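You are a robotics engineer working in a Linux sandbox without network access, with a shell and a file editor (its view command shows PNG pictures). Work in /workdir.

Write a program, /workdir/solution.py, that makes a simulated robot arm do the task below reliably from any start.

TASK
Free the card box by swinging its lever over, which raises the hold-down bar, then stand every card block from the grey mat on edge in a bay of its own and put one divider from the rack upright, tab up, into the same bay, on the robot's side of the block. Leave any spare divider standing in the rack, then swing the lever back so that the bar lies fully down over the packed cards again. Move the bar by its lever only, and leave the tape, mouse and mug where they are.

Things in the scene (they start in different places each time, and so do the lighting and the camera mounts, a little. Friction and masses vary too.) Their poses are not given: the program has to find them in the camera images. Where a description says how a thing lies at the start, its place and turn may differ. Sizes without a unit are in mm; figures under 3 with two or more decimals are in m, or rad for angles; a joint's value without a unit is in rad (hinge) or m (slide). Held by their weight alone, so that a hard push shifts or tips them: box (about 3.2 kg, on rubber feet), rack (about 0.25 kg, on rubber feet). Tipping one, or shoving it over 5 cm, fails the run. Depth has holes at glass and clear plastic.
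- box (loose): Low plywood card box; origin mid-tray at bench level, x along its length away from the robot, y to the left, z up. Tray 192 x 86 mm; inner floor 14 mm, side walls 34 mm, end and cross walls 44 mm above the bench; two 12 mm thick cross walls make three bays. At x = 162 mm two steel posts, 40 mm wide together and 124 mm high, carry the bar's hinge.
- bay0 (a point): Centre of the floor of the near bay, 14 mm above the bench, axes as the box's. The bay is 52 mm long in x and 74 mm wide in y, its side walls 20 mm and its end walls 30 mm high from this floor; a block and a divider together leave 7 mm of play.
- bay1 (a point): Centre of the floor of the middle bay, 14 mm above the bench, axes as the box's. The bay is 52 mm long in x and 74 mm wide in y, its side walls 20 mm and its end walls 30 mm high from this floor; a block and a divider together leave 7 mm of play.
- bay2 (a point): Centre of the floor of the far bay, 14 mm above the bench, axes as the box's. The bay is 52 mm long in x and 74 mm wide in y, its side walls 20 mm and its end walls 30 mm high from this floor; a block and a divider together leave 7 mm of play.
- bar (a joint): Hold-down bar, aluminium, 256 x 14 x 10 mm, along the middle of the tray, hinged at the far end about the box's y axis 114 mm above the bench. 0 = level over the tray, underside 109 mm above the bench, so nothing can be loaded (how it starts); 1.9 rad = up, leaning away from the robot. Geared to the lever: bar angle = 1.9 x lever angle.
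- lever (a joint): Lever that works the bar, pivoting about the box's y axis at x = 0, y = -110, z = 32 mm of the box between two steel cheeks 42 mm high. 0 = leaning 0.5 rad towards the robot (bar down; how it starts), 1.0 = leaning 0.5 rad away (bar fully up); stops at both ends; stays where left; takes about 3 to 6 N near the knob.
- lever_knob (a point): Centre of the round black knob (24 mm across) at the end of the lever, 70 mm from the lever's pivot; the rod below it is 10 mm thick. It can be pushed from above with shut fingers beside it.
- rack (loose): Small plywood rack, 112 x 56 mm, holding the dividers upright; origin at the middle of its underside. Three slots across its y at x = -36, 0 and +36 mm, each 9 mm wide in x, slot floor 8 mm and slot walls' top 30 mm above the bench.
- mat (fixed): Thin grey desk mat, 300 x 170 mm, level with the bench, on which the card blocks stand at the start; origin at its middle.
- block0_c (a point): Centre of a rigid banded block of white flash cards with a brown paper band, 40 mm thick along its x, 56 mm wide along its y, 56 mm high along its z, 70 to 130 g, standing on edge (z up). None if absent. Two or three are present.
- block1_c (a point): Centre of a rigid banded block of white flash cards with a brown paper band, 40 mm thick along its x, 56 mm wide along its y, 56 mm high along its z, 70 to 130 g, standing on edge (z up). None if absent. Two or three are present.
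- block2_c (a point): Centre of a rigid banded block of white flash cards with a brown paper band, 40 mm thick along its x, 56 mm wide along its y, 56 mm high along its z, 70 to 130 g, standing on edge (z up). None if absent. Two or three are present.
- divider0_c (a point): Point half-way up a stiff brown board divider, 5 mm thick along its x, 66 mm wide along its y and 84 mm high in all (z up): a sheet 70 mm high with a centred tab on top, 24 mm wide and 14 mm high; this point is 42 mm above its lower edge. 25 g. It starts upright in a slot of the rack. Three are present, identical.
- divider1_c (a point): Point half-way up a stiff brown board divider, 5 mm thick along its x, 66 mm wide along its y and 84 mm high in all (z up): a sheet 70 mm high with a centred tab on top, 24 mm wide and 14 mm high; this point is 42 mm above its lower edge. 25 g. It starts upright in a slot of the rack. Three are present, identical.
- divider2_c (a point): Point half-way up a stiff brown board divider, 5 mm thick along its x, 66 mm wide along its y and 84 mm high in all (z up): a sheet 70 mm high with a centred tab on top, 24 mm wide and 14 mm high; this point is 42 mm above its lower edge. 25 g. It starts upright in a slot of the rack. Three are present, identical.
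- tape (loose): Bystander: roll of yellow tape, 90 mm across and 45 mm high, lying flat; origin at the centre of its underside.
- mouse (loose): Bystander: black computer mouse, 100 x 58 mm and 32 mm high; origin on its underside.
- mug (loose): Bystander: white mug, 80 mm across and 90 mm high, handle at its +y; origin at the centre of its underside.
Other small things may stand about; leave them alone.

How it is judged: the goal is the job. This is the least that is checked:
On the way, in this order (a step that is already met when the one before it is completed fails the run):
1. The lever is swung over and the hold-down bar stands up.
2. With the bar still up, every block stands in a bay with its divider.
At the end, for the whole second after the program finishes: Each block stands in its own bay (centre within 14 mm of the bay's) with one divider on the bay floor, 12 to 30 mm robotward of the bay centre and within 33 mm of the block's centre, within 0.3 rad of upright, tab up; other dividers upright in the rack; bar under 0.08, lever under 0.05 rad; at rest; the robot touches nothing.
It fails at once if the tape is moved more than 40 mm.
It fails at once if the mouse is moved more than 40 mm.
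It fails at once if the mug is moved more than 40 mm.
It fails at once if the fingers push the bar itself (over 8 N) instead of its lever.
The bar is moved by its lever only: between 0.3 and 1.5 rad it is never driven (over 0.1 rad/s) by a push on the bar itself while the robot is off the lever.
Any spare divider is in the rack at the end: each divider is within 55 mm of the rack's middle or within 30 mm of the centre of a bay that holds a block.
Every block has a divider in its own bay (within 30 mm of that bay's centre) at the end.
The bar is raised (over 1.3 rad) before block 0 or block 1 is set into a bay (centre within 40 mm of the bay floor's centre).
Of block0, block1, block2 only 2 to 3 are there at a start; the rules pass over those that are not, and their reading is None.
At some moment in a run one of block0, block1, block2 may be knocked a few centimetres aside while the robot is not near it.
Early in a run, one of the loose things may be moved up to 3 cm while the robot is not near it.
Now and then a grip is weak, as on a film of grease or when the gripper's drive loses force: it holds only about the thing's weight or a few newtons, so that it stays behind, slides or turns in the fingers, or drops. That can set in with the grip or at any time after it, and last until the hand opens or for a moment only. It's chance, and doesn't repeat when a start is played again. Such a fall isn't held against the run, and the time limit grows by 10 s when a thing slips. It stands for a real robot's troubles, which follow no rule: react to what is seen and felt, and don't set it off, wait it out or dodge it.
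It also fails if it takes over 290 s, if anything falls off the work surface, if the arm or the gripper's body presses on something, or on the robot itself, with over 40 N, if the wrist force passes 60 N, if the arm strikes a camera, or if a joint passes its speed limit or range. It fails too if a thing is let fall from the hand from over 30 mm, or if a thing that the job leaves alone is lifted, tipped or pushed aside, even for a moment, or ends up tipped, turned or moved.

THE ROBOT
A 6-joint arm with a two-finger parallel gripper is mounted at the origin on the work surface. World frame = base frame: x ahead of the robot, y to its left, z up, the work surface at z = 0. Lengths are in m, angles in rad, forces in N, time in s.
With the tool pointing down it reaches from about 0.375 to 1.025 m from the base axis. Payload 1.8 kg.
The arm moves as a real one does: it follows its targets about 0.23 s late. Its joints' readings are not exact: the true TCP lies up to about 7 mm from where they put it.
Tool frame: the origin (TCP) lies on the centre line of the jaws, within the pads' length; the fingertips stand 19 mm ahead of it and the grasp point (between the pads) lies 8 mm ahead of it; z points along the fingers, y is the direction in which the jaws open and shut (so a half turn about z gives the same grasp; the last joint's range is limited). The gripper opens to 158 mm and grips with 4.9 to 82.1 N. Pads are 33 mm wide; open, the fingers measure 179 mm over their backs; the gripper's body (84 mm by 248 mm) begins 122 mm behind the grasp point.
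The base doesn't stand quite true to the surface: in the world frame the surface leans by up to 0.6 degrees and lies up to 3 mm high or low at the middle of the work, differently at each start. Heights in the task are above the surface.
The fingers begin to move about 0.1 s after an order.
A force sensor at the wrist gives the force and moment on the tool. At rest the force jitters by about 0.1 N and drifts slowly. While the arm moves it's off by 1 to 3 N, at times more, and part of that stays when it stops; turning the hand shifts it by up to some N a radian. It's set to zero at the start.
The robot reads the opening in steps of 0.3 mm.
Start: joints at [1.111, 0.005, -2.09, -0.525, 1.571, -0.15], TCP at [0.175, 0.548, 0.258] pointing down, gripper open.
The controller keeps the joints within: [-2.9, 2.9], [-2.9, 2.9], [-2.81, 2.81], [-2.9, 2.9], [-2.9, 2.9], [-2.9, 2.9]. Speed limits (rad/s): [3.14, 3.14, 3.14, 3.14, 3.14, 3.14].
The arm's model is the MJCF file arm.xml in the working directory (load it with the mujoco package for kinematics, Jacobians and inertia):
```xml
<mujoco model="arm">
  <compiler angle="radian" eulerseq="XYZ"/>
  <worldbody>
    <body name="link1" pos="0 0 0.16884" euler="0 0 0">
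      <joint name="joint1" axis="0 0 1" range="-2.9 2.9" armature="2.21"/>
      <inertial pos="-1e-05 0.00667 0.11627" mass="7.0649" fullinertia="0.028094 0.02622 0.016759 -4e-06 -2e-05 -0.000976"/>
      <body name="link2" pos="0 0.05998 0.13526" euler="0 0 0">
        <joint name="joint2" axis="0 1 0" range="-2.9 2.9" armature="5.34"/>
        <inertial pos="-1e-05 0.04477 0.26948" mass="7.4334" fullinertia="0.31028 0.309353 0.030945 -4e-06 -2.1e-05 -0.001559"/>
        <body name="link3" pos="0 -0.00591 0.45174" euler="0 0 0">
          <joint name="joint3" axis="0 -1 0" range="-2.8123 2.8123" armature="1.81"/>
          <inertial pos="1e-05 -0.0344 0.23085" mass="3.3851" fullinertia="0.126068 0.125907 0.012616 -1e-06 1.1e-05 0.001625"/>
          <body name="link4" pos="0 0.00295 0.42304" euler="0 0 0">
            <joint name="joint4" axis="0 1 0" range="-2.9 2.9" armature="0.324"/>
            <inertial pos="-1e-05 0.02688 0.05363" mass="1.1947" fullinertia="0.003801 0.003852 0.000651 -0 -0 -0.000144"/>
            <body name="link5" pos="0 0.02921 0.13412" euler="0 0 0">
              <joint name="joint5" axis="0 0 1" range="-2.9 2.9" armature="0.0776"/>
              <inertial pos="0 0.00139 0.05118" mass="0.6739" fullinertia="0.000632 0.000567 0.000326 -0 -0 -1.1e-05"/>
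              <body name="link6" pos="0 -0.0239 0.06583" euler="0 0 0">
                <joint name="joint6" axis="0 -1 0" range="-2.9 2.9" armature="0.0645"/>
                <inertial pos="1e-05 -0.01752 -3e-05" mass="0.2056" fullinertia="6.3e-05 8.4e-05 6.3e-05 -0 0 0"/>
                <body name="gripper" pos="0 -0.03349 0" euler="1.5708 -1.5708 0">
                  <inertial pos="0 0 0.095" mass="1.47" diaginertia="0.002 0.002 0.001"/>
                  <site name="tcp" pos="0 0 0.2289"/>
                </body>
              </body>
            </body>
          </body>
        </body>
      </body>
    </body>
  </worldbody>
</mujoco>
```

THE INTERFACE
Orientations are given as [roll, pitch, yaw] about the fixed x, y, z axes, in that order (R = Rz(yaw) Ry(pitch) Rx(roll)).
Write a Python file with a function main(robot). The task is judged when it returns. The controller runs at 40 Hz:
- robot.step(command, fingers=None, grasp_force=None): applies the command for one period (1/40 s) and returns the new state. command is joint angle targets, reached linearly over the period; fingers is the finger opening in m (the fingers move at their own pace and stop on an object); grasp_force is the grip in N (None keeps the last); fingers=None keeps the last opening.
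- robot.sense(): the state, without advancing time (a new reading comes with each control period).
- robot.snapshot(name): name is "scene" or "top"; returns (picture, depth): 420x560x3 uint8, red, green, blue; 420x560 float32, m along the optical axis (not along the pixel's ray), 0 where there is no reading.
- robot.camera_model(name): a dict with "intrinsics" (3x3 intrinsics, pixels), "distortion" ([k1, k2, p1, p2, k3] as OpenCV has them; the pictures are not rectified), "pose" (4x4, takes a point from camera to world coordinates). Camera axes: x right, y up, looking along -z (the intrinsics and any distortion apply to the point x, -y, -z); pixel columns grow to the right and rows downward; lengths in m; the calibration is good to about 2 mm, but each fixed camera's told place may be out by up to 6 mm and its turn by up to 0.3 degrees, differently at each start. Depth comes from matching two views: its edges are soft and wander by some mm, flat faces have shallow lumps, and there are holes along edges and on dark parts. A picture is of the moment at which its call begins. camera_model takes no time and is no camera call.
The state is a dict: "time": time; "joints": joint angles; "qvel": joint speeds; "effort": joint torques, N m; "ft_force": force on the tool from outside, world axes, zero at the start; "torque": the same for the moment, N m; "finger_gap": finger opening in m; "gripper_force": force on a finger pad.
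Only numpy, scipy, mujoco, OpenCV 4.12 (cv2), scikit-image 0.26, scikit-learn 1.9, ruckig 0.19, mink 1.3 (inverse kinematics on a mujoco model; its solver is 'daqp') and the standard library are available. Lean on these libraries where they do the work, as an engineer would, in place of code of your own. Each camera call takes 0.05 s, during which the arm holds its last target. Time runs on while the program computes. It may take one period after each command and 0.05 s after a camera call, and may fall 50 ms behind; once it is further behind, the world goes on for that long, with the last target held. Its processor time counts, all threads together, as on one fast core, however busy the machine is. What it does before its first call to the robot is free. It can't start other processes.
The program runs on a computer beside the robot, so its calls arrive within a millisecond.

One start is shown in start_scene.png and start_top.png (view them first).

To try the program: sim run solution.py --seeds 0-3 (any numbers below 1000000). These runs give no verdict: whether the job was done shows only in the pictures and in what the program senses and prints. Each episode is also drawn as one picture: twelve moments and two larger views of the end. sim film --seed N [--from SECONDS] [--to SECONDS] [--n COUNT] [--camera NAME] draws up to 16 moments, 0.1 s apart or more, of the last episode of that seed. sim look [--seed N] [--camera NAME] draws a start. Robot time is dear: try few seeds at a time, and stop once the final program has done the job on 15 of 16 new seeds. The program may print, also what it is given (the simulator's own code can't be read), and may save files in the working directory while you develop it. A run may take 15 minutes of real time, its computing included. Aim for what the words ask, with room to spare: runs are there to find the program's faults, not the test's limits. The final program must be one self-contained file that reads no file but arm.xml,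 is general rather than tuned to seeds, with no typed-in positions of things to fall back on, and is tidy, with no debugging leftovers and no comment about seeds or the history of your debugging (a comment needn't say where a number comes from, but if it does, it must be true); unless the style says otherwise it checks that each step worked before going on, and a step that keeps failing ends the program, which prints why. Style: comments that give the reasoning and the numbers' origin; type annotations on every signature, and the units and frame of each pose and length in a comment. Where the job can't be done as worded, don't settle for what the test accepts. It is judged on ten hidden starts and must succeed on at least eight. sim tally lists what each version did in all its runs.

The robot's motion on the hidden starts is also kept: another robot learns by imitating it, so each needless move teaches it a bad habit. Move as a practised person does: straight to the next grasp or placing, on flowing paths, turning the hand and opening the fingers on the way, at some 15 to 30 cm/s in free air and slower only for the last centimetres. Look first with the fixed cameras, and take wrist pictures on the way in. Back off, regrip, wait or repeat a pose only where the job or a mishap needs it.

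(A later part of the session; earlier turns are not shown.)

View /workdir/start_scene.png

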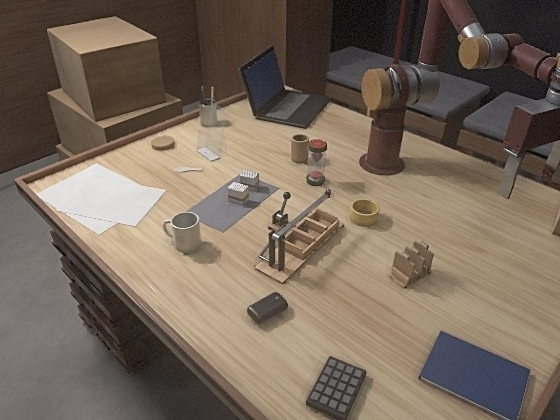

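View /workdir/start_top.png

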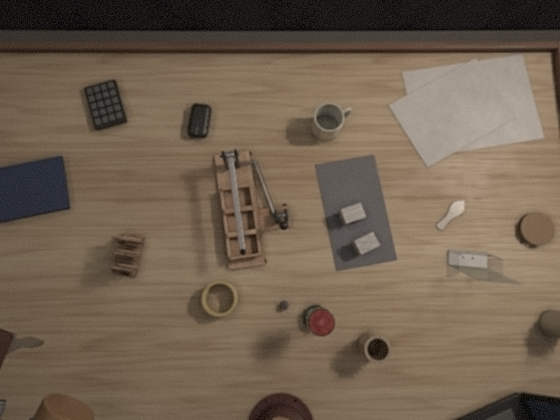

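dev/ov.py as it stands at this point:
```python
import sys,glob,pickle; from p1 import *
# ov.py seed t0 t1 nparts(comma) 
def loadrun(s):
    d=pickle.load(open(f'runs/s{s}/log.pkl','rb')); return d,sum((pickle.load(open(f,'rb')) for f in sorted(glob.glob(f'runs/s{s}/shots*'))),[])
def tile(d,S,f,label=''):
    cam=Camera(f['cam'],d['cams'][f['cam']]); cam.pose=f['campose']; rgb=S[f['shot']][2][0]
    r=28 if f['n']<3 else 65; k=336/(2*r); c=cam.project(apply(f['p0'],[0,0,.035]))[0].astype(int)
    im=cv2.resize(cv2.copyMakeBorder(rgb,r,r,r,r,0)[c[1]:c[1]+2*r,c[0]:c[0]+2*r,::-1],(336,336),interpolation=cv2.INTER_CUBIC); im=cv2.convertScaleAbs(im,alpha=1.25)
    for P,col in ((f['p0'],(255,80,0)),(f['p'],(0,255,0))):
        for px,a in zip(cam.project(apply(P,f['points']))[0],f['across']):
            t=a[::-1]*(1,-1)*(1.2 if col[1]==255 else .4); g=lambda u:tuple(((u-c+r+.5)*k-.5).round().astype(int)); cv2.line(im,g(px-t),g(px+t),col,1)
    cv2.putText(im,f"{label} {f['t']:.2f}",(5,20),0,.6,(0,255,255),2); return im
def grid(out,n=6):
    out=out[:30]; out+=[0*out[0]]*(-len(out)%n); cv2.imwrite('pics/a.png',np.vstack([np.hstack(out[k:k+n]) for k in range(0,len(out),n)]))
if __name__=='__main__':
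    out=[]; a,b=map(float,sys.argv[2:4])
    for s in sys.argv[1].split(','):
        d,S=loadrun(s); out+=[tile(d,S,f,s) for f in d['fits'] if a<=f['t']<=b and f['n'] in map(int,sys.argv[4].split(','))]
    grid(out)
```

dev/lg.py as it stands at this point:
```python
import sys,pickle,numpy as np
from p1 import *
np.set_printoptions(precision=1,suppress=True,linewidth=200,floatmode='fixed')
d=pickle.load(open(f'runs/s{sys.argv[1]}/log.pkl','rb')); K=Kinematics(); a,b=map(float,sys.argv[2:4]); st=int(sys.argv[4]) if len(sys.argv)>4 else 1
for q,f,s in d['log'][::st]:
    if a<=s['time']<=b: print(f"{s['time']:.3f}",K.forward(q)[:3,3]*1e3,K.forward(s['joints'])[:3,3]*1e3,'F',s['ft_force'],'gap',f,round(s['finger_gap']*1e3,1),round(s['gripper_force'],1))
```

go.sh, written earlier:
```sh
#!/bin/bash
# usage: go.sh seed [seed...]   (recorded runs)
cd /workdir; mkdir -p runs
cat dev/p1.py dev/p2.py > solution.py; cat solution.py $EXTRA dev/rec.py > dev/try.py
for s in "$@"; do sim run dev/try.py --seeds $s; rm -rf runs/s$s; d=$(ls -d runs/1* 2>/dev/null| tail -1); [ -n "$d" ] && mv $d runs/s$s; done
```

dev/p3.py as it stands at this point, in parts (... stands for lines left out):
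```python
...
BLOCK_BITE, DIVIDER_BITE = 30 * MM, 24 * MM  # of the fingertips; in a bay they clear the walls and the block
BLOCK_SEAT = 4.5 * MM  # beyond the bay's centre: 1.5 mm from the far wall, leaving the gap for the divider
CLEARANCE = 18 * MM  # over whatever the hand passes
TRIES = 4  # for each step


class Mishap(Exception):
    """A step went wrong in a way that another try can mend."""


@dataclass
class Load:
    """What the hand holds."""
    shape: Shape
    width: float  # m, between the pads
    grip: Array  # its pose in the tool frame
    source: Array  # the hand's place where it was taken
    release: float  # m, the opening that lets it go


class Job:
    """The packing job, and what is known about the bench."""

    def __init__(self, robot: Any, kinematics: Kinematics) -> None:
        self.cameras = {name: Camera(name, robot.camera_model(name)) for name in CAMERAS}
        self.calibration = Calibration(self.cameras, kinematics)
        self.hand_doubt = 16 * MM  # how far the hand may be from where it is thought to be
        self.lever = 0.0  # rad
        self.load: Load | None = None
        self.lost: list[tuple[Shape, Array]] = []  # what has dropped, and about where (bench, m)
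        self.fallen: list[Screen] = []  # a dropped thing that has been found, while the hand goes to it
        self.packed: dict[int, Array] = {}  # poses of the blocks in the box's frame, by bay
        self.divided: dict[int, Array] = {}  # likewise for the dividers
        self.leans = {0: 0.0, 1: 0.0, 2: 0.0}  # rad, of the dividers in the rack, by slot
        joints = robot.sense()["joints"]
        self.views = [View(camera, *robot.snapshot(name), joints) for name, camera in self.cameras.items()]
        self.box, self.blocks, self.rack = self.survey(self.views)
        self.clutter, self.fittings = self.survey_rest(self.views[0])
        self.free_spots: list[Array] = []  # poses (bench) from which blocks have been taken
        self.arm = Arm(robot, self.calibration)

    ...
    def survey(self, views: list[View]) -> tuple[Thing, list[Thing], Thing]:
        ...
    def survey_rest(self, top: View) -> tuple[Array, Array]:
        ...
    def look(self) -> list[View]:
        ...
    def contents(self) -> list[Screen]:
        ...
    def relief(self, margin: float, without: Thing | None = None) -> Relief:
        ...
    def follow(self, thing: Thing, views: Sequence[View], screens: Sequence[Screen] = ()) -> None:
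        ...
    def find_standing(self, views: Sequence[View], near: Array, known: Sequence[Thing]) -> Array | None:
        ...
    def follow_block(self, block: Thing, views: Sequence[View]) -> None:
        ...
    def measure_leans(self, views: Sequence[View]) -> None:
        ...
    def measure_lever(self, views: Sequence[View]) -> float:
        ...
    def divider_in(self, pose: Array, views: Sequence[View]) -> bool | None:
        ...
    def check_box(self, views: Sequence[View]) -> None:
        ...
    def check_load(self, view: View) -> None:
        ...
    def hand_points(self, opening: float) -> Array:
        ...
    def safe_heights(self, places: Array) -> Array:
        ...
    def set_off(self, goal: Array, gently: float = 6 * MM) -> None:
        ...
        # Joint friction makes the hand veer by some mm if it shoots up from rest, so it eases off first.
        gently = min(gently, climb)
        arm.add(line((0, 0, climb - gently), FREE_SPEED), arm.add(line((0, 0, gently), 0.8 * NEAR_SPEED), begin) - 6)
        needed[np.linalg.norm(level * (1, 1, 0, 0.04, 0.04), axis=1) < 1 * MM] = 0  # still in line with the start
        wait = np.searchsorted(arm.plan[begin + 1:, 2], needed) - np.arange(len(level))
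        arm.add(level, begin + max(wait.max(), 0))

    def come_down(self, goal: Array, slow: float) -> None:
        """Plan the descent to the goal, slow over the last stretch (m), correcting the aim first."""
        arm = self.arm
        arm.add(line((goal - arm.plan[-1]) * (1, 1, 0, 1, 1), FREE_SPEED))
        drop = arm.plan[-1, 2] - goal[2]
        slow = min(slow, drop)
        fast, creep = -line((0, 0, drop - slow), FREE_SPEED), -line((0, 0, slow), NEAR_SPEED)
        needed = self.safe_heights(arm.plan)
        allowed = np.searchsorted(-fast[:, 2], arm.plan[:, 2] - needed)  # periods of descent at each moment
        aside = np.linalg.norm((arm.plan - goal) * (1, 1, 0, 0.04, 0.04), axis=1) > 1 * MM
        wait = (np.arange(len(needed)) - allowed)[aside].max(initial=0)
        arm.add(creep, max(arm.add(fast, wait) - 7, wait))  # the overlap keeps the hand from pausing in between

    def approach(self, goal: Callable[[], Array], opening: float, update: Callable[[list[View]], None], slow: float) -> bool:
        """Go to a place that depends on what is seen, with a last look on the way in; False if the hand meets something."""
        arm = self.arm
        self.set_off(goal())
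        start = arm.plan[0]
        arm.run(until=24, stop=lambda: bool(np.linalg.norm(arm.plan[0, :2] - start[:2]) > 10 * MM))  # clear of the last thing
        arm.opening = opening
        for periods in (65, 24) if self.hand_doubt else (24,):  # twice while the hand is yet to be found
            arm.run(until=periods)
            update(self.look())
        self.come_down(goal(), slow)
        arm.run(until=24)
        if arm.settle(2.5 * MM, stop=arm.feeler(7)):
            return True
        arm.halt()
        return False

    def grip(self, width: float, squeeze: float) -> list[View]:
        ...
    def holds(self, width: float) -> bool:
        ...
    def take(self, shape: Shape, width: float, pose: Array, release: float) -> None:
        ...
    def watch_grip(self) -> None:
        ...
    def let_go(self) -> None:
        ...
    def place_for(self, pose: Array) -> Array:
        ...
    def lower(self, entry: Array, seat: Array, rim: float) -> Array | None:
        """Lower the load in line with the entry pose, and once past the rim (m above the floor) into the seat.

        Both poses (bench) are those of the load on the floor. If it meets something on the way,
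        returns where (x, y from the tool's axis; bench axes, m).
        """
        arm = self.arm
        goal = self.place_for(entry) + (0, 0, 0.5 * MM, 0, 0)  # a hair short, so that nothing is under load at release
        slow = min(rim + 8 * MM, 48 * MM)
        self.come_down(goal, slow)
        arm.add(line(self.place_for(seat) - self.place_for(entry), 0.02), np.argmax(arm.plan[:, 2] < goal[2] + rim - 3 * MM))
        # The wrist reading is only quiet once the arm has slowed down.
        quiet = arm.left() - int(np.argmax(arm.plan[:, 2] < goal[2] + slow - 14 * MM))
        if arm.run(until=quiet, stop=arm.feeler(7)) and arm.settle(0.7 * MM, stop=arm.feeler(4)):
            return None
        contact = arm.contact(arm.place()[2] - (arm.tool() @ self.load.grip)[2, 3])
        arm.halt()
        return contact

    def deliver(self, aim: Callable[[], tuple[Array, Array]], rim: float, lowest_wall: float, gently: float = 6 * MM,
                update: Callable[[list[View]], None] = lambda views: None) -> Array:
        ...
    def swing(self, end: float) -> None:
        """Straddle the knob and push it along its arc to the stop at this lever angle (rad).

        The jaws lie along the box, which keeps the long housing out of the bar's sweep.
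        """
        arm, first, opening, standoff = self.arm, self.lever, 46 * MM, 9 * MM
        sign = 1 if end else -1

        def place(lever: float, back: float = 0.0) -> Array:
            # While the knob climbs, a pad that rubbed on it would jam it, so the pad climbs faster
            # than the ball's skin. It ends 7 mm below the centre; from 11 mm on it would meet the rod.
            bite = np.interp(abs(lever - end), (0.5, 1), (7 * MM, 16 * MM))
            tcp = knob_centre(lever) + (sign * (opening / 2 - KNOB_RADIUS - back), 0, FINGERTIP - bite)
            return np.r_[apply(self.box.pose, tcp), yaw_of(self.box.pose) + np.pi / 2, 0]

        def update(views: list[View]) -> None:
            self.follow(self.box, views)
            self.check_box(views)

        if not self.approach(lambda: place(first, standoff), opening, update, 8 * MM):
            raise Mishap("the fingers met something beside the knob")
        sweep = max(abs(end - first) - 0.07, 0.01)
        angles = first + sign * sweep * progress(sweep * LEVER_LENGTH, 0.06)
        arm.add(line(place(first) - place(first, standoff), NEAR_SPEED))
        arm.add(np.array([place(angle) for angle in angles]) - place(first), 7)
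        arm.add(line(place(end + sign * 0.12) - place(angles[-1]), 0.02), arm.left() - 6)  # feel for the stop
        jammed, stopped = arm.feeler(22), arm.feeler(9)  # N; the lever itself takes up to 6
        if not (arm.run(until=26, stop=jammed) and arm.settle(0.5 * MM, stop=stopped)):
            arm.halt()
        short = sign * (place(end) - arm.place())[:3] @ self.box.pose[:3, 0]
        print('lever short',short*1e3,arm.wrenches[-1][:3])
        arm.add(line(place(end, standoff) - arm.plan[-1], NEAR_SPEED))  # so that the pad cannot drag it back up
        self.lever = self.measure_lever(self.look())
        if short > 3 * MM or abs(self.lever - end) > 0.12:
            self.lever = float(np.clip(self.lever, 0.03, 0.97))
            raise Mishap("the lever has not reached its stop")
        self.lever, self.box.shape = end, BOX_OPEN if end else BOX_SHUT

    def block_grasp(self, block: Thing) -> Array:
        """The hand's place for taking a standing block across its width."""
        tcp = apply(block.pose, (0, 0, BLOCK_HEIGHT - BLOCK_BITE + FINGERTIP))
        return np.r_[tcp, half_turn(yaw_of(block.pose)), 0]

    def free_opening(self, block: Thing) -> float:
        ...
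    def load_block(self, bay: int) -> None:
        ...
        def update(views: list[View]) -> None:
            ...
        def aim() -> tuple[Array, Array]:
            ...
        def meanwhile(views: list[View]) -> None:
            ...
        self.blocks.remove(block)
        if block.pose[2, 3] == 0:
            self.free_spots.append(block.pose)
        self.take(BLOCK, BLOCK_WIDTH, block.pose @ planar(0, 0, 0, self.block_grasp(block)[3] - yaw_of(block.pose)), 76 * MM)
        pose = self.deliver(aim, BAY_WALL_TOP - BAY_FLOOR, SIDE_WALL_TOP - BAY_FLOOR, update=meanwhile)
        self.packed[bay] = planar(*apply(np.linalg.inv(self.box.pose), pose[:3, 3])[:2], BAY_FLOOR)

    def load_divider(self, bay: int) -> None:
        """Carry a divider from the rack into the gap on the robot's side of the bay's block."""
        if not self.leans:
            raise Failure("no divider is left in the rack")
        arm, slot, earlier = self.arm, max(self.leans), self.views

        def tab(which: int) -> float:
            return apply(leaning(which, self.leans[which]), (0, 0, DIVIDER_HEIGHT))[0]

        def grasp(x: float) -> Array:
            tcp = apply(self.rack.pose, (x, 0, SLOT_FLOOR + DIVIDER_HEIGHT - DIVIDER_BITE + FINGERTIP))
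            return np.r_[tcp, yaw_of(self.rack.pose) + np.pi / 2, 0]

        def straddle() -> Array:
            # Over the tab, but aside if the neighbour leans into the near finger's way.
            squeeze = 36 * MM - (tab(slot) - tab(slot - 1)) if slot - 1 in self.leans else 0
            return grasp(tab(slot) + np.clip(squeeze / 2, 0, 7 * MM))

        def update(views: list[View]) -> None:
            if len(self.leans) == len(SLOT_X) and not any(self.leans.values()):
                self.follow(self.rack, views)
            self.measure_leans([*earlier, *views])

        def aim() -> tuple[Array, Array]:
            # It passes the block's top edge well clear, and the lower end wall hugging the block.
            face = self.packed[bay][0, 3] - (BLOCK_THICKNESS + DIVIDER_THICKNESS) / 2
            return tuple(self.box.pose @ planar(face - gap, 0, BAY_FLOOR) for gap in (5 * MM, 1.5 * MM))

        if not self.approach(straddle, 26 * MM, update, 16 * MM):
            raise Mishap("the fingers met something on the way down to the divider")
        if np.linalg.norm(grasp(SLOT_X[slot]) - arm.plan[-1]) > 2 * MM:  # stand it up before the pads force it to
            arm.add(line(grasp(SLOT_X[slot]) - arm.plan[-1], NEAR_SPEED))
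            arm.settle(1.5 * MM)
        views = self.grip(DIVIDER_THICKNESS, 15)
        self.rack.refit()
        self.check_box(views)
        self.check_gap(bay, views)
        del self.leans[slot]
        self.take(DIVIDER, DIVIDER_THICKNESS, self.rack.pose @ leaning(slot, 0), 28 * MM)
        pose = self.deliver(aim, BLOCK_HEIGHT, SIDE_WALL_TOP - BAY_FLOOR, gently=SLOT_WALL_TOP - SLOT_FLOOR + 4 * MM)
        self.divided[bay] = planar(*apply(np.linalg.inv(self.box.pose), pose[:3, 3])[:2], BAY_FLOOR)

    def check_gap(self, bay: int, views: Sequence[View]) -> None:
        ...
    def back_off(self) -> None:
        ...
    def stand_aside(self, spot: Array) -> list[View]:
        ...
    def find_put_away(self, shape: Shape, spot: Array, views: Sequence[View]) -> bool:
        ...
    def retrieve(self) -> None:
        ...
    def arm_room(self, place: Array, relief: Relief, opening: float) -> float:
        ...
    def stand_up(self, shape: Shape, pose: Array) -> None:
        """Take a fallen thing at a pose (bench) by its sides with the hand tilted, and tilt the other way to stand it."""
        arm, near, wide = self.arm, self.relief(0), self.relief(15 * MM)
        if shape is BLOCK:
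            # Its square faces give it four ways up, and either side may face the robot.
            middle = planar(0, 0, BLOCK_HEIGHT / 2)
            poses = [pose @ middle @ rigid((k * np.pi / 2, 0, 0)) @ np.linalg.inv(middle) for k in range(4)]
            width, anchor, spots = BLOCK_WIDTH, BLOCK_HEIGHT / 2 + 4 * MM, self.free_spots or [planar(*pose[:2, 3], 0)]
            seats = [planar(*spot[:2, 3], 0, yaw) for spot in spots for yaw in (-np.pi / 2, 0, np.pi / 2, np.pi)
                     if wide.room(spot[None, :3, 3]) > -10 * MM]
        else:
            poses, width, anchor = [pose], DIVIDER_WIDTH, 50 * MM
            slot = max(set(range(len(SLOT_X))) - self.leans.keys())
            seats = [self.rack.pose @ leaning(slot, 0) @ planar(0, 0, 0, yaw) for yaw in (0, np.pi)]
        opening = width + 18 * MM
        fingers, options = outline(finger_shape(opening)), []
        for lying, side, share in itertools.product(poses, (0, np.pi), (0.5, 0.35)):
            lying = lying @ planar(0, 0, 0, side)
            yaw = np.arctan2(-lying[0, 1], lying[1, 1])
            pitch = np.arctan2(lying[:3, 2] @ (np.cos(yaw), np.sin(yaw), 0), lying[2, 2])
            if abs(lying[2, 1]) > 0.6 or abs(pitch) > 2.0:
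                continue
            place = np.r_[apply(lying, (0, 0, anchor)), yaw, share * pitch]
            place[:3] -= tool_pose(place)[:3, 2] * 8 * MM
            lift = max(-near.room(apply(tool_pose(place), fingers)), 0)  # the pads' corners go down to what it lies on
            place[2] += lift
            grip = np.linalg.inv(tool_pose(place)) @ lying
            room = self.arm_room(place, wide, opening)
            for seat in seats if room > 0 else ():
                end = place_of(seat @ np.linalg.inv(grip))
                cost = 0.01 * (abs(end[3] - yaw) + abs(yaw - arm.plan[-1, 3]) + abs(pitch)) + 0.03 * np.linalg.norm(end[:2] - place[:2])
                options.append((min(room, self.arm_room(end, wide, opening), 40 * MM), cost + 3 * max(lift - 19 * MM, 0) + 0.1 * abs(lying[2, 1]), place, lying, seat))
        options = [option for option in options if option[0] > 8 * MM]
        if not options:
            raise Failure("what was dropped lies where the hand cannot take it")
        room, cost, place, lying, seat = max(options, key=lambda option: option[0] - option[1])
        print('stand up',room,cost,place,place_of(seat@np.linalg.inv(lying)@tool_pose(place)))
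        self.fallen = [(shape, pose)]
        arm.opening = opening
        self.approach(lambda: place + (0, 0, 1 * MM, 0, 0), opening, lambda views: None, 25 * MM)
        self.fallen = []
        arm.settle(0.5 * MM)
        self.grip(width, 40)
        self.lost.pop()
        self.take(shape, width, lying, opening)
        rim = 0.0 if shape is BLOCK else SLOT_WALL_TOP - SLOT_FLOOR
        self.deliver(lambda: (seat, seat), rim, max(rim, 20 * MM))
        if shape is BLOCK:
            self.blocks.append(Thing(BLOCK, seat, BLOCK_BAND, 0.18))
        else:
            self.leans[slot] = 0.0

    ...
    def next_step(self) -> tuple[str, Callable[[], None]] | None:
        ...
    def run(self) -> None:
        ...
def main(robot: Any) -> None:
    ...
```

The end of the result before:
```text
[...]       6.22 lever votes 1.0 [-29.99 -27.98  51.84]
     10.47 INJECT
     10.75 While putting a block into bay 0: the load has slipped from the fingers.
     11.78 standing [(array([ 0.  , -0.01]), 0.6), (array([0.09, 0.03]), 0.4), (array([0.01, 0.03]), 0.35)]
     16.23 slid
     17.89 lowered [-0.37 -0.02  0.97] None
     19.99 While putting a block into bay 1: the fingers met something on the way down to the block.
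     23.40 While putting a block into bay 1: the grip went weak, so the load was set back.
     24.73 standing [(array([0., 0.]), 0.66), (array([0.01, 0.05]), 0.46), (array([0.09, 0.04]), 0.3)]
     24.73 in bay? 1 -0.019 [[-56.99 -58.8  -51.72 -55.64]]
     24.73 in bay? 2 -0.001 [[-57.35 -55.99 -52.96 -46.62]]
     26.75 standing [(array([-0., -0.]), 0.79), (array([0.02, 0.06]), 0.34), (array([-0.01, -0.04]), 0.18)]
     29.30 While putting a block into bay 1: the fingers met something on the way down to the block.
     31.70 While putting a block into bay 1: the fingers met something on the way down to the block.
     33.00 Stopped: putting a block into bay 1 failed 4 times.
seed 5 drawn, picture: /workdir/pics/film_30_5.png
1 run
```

```bash
cd /workdir; python dev/ov.py 5 10 40 1; python dev/lg.py 5 19.8 20.1; python dev/lg.py 5 22.2 22.8 2;  python dev/lg.py 5 29.1 29.4
```

View /workdir/pics/a.png

```text
19.817 [503.8 -96.2  60.6] [506.3 -92.7 113.9] F [ 2.1  0.2 -1.3] gap 0.064 64.0 0.0
19.842 [503.8 -96.2  57.3] [506.0 -92.8 107.1] F [ 1.4 -0.4 -1.7] gap 0.064 64.0 0.0
19.867 [503.8 -96.2  54.8] [505.8 -92.8 100.5] F [ 1.1 -0.0 -0.2] gap 0.064 64.0 0.0
19.892 [503.8 -96.2  52.9] [505.7 -92.8  94.2] F [ 1.5  0.1 -2.9] gap 0.064 64.0 0.0
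19.917 [503.8 -96.2  51.7] [505.5 -92.8  88.2] F [ 2.5 -1.5 -2.5] gap 0.064 64.0 0.0
19.942 [503.8 -96.2  51.1] [505.3 -92.8  82.6] F [ 2.7 -1.7 -3.9] gap 0.064 64.0 0.0
19.967 [503.8 -96.2  51.0] [505.1 -92.7  77.4] F [ 1.4 -1.2 -2.7] gap 0.064 64.0 0.0
19.992 [503.8 -96.2  51.0] [505.8 -96.7  74.9] F [-7.2 -3.1 31.4] gap 0.064 64.0 14.8
20.017 [505.8 -96.7  74.9] [ 507.3 -101.2   74.0] F [-12.6  -5.3  31.8] gap 0.064 64.0 15.7
20.042 [505.8 -96.7  74.9] [ 509.1 -105.3   73.2] F [-11.2  -9.1  38.6] gap 0.064 64.0 17.4
20.067 [505.8 -96.7  75.4] [ 509.6 -109.1   71.7] F [-11.0 -13.9  37.7] gap 0.064 64.0 19.3
20.092 [505.8 -96.7  76.4] [ 508.7 -111.3   70.4] F [ -9.6 -17.6  33.5] gap 0.064 64.0 19.1
22.217 [503.9 -96.3  50.5] [504.7 -97.5  69.3] F [ 2.7 -0.6 -1.8] gap 0.064 64.0 0.0
22.267 [503.9 -96.2  48.7] [504.4 -97.5  63.0] F [ 1.1 -0.8 -1.1] gap 0.064 64.0 0.0
22.317 [503.9 -96.2  46.9] [504.6 -97.3  58.9] F [ 1.1 -0.3 -2.3] gap 0.064 64.0 0.0
22.367 [503.9 -96.2  46.3] [505.2 -97.6  56.3] F [ 1.3 -0.6 -0.8] gap 0.064 64.0 0.0
22.417 [503.9 -96.2  47.4] [505.6 -97.8  54.1] F [ 1.8 -1.1 -0.6] gap 0.064 64.0 0.0
22.467 [503.9 -96.2  47.8] [505.3 -97.6  51.9] F [ 1.4 -0.6 -1.6] gap 0.064 64.0 0.0
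22.517 [503.9 -96.2  47.8] [504.7 -97.4  50.2] F [ 0.9 -1.7 -2.2] gap 0.064 64.0 0.0
22.567 [503.9 -96.2  47.8] [504.4 -97.3  49.4] F [ 1.1 -1.2 -1.5] gap 0.0 64.0 0.0
22.667 [503.9 -96.3  47.7] [504.6 -97.4  49.1] F [ 1.2 -0.7 -1.1] gap 0.0 61.8 0.0
22.767 [504.0 -96.3  47.6] [504.5 -97.8  49.0] F [-0.6 -1.0  3.1] gap 0.0 55.9 25.0
29.100 [504.7 -94.8  47.8] [506.2 -97.1  50.1] F [ 1.3 -3.7  1.3] gap 0.064 64.0 1.4
29.125 [504.7 -94.8  47.8] [506.2 -97.1  50.0] F [ 1.3 -3.7  1.8] gap 0.064 64.0 1.5
29.150 [504.7 -94.8  47.8] [506.2 -97.1  49.9] F [ 0.9 -4.5  2.4] gap 0.064 64.0 1.7
29.175 [504.7 -94.8  47.8] [506.2 -97.1  49.9] F [ 0.8 -5.0  2.6] gap 0.064 64.0 1.8
29.200 [504.7 -94.8  47.8] [506.2 -97.1  49.8] F [ 1.3 -5.1  3.0] gap 0.064 64.0 1.9
29.225 [504.7 -94.8  47.8] [506.2 -97.1  49.8] F [ 1.4 -4.9  3.1] gap 0.064 64.0 2.1
29.250 [504.7 -94.8  47.8] [506.2 -97.1  49.7] F [ 1.5 -5.3  3.5] gap 0.064 64.0 2.2
29.275 [504.7 -94.8  47.8] [506.2 -97.1  49.7] F [ 1.7 -5.5  3.8] gap 0.064 64.0 2.3
29.300 [504.7 -94.8  47.8] [506.2 -97.1  49.6] F [ 1.2 -6.0  4.2] gap 0.064 64.0 2.4
29.325 [506.2 -97.1  49.6] [506.2 -97.1  49.6] F [ 1.4 -5.9  4.7] gap 0.064 64.0 2.5
29.350 [506.2 -97.1  49.7] [506.2 -97.1  49.6] F [ 1.1 -6.2  4.8] gap 0.064 64.0 2.6
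29.375 [506.2 -97.1  50.2] [506.2 -97.1  49.6] F [ 1.5 -6.2  4.7] gap 0.064 64.0 2.6
29.400 [506.2 -97.1  51.2] [506.2 -97.1  49.6] F [ 1.5 -6.4  4.7] gap 0.064 64.0 2.6
```

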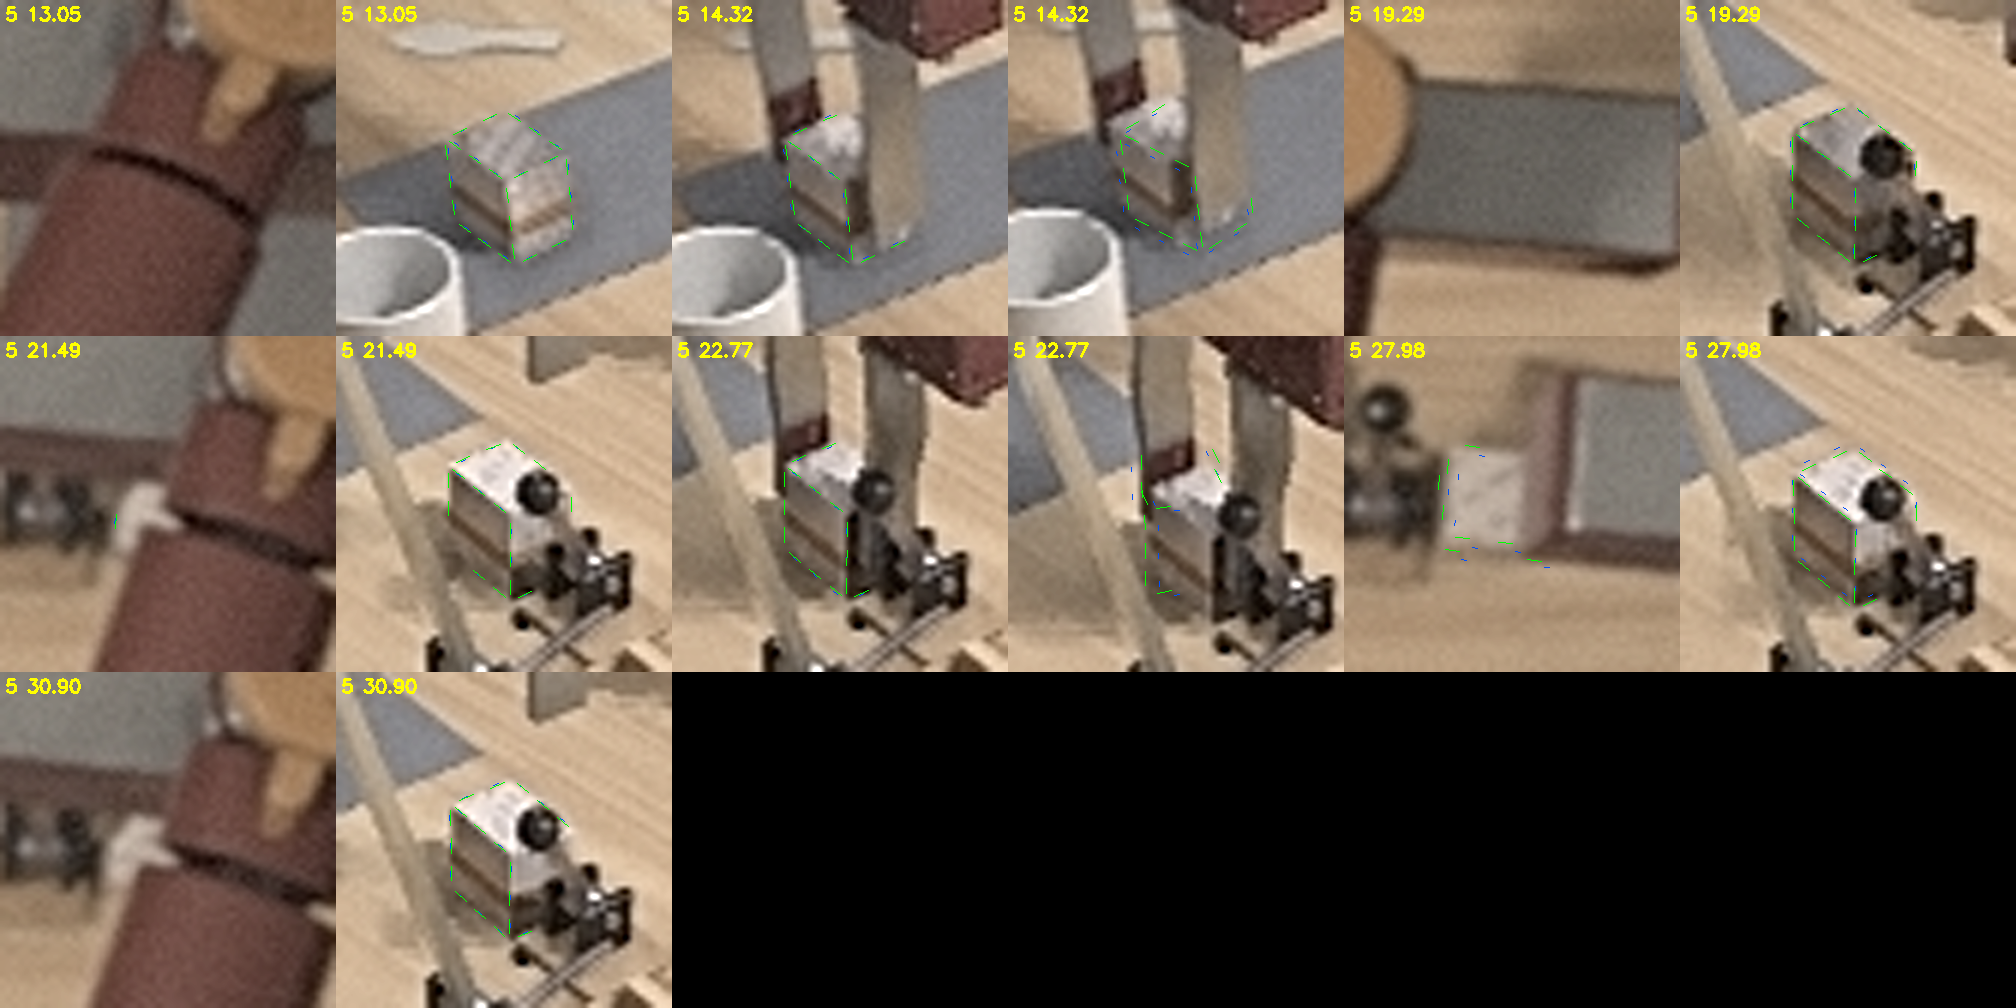

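```bash
cd /workdir; python - <<'E'
s=open('dev/p3.py').read()
a=s.index("    def block_grasp("); b=s.index("    def load_divider(")
s=s[:a]+'''    def block_grasp(self, block: Thing) -> tuple[Grasp, int]:
        """The best way to take a standing block that leaves the fingers room, and its rank (0 is best)."""
        relief = self.relief(3 * MM, without=block)
        choices = [Grasp(block, crosswise, bite, spare * MM) for bite in (BLOCK_BITE, BLOCK_BITE / 2)
                   for crosswise in (False, True) for spare in (24, 16, 10)]
        for rank, grasp in enumerate(choices):
            if relief.room(apply(tool_pose(grasp.place()), outline(finger_shape(grasp.opening)))) > 0:
                return grasp, rank
        raise Failure("a block stands where the fingers cannot get around it")

    def free_spot(self, near: Array) -> Array:
        """The pose (bench) of the nearest vacated block place on the mat that is still clear."""
        relief = self.relief(30 * MM)
        spots = [spot for spot in self.vacated if relief.room(spot[None, :3, 3]) > -10 * MM]
        if not spots:
            raise Failure("there is no clear spot to stand a block on")
        return min(spots, key=lambda spot: np.linalg.norm(spot[:2, 3] - near[:2]))

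    def load_block(self, bay: int) -> None:
        """Carry a block into the bay and stand it by the far wall.

        A block that can only be taken crosswise is first moved to a clear spot on the mat.
        """
        # One that is astray in the box goes first, then the least cramped, then the nearest to the robot.
        ranked = [self.block_grasp(block) for block in self.blocks]
        grasp = min(ranked, key=lambda pair: (-pair[0].block.pose[2, 3], max(pair[1], 1), pair[0].block.pose[0, 3]))[0]
        block = grasp.block

        def update(views: list[View]) -> None:
            nonlocal grasp
            self.follow_block(block, views)
            grasp = self.block_grasp(block)[0]
            self.arm.opening = grasp.opening

        def aim() -> tuple[Array, Array]:
            return tuple(self.box.pose @ planar(BAY_X[bay] + x, 0, BAY_FLOOR) for x in (BLOCK_SEAT / 2, BLOCK_SEAT))

        def meanwhile(views: list[View]) -> None:
            self.follow(self.box, views)
            self.follow(self.rack, views)

        if not self.approach(lambda: grasp.place(), grasp.opening, update, BLOCK_BITE + 8 * MM):
            raise Mishap("the fingers met something on the way down to the block")
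        taken_at = grasp.place()
        scene = self.grip(grasp.width, 25)[1:]
        screens = [(finger_shape(grasp.opening), self.arm.tool()), (self.box.shape, self.box.pose)]
        block.measure(scene, screens, block.seek(scene, 25 * MM)[0])
        if abs((grasp.place() - taken_at)[:3] @ tool_pose(taken_at)[:3, 0]) > 6 * MM:
            raise Mishap("the block was moved just before it was gripped")
        self.blocks.remove(block)
        yaw = taken_at[3] - np.pi / 2 * grasp.crosswise
        self.take(BLOCK, grasp.width, planar(*block.pose[:3, 3], yaw), grasp.width + 20 * MM)
        if grasp.crosswise:
            seat = planar(*self.free_spot(taken_at)[:3, 3], np.pi * round(yaw / np.pi))
            self.deliver(lambda: (seat, seat), 0.0, 20 * MM)
            self.blocks.append(Thing(BLOCK, seat, BLOCK_BAND, 0.18))
            return
        if block in self.first_blocks:
            self.vacated.append(block.pose)
        pose = self.deliver(aim, BAY_WALL_TOP - BAY_FLOOR, SIDE_WALL_TOP - BAY_FLOOR, update=meanwhile)
        self.packed[bay] = planar(*apply(np.linalg.inv(self.box.pose), pose[:3, 3])[:2], BAY_FLOOR)

'''+s[b:]
s=s.replace("        if block in self.first_blocks:\n            self.vacated.append(block.pose)\n","")
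s=s.replace("        self.free_spots: list[Array] = []  # poses (bench) from which blocks have been taken\n","        self.spots = [block.pose for block in self.blocks]  # places on the mat (bench) with room for the hand\n")
s=s.replace("for spot in self.vacated if","for spot in self.spots if").replace("nearest vacated block place on the mat that is still clear","nearest of the blocks' first places on the mat that is now clear")
s=s.replace('''BLOCK_HEIGHT / 2 + 4 * MM, self.free_spots or [planar(*pose[:2, 3], 0)]
            seats = [planar(*spot[:2, 3], 0, yaw) for spot in spots for yaw in (-np.pi / 2, 0, np.pi / 2, np.pi)
                     if wide.room(spot[None, :3, 3]) > -10 * MM]''','''BLOCK_HEIGHT / 2 + 4 * MM, self.free_spot(pose[:3, 3])
            seats = [planar(*spot[:2, 3], 0, yaw) for yaw in (-np.pi / 2, 0, np.pi / 2, np.pi)]''').replace("width, anchor, spots =","width, anchor, spot =")
s=s.replace('''class Job:''','''@dataclass
class Grasp:
    """A way to take a standing block from above."""
    block: Thing
    crosswise: bool  # across its thickness instead of its width
    bite: float  # m, of the fingertips below its top
    spare: float  # m, of opening beyond the block

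    @property
    def width(self) -> float:
        """The block's size between the pads (m)."""
        return BLOCK_THICKNESS if self.crosswise else BLOCK_WIDTH

    @property
    def opening(self) -> float:
        """The finger opening (m) on the way down."""
        return self.width + self.spare

    def place(self) -> Array:
        """The hand's place."""
        tcp = apply(self.block.pose, (0, 0, BLOCK_HEIGHT - self.bite + FINGERTIP))
        return np.r_[tcp, half_turn(yaw_of(self.block.pose) + np.pi / 2 * self.crosswise), 0]


class Job:''')
s=s.replace("def come_down(self, goal: Array, slow: float) -> None:\n        \"\"\"Plan the descent to the goal, slow over the last stretch (m), correcting the aim first.","def come_down(self, goal: Array, slow: float, speed: float) -> None:\n        \"\"\"Plan the descent to the goal, the last stretch (m) at a low speed (m/s), correcting the aim first.")
s=s.replace("-line((0, 0, slow), NEAR_SPEED)","-line((0, 0, slow), speed)").replace("self.come_down(goal(), slow)\n        arm.run(until=24)","self.come_down(goal(), slow, 1.5 * NEAR_SPEED)  # slow enough to stop if a fingertip lands on the thing\n        arm.run(until=30)").replace("self.come_down(goal, slow)","self.come_down(goal, slow, NEAR_SPEED)")
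s=s.replace("opening, update, 8 * MM)","opening, update, 30 * MM)").replace("26 * MM, update, 16 * MM)","26 * MM, update, DIVIDER_BITE + 8 * MM)").replace("lambda views: None, 25 * MM)","lambda views: None, 40 * MM)")
open('dev/p3.py','w').write(s)
E
grep -h "in hand" <(python -c "
import pickle;print('\n'.join(pickle.load(open('runs/s5/log.pkl','rb'))['lines']))")
echo "{1:1.4,5:1.9}" > dev/drop.txt; EXTRA=dev/x_drop.py dev/go.sh 5 | grep -v -E "lean| grip \["
```

```text
 16.23 in hand [-0.59 -0.   -5.06] [-0.    0.01  0.  ] 25 0.551 0.163
seed 5: ran (42.28 s, 0.91 s of it while the program computed)
  peaks (forces smoothed over 0.04 s; joint_speed as a share of its limit): {'wrist_N': 20.21, 'joint_speed': 0.4}
  printed:
      0.00 box 0.393 blocks [0.84 0.84 0.47]
      0.00 rack [(0.6, 0.33), (0.44, 0.04), (0.4, 0.31), (0.36, 0.26)]
      1.77 hand scene [-0.88  3.48 -4.21]
      1.88 hand top [-3.75 -4.57 -3.53]
      5.97 lever short -2.488 [-9.93  1.12 10.18]
      6.20 lever votes 1.0 [-27.69 -23.77  61.38]
     10.72 INJECT
     11.00 While putting a block into bay 0: the load has slipped from the fingers.
     12.05 standing [(array([ 0.01, -0.01]), 0.59), (array([0.08, 0.02]), 0.33), (array([ 0.04, -0.07]), 0.26)]
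     15.26 in hand [-0.09  0.   -1.03] [0. 0. 0.] 25 0.55 0.006
     16.88 lowered [-0.68 -0.04  0.8 ] None
     22.46 in hand [-1.67 -0.   -0.81] [ 0.    0.04 -0.  ] 20 0.497 0.018
     24.08 lowered [-0.67 -0.03  0.79] None
     27.08 ridge [nan nan]
     27.08 ridge [57.23   nan]
     27.08 block in bay [ 0.96 -1.44] 0.001
     28.38 in hand [ 0.   -3.67 -0.2 ] [-0.05  0.    0.  ] 17 0.591 0.027
     30.23 lowered [-0.65 -0.07  0.8 ] None
     32.85 ridge [68.18   nan]
     32.85 ridge [57.22   nan]
     32.85 block in bay [ 1.75 -1.32] 0.023
     34.23 in hand [ 0.    0.9  -0.03] [ 0.01 -0.   -0.  ] 19 0.661 -0.0
     34.52 INJECT
     34.83 While putting a divider into bay 0: the load has slipped from the fingers.
     35.73 ridge [13.75 28.21]
     35.73 ridge [12.17 -5.61]
     35.73 ridge [  nan 67.32]
     36.48 ridge [ nan 77.1]
     36.48 ridge [  nan 68.57]
     39.40 lever short -0.108 [ 9.29 -1.43 -4.53]
     39.62 lever votes 0.0 [-30.11  11.29  64.69]
     40.80 Done: the box is packed and shut. [ 1.09  4.09 -5.69  1.38 -0.2   2.61 -9.87 -4.5   0.39  2.54 -1.28  0.21  0.06  0.26]
    weak force: 10.88:0.0 32.83:4.5 34.73:0.0
seed 5 drawn, picture: /workdir/pics/film_31_5.png
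1 run
```

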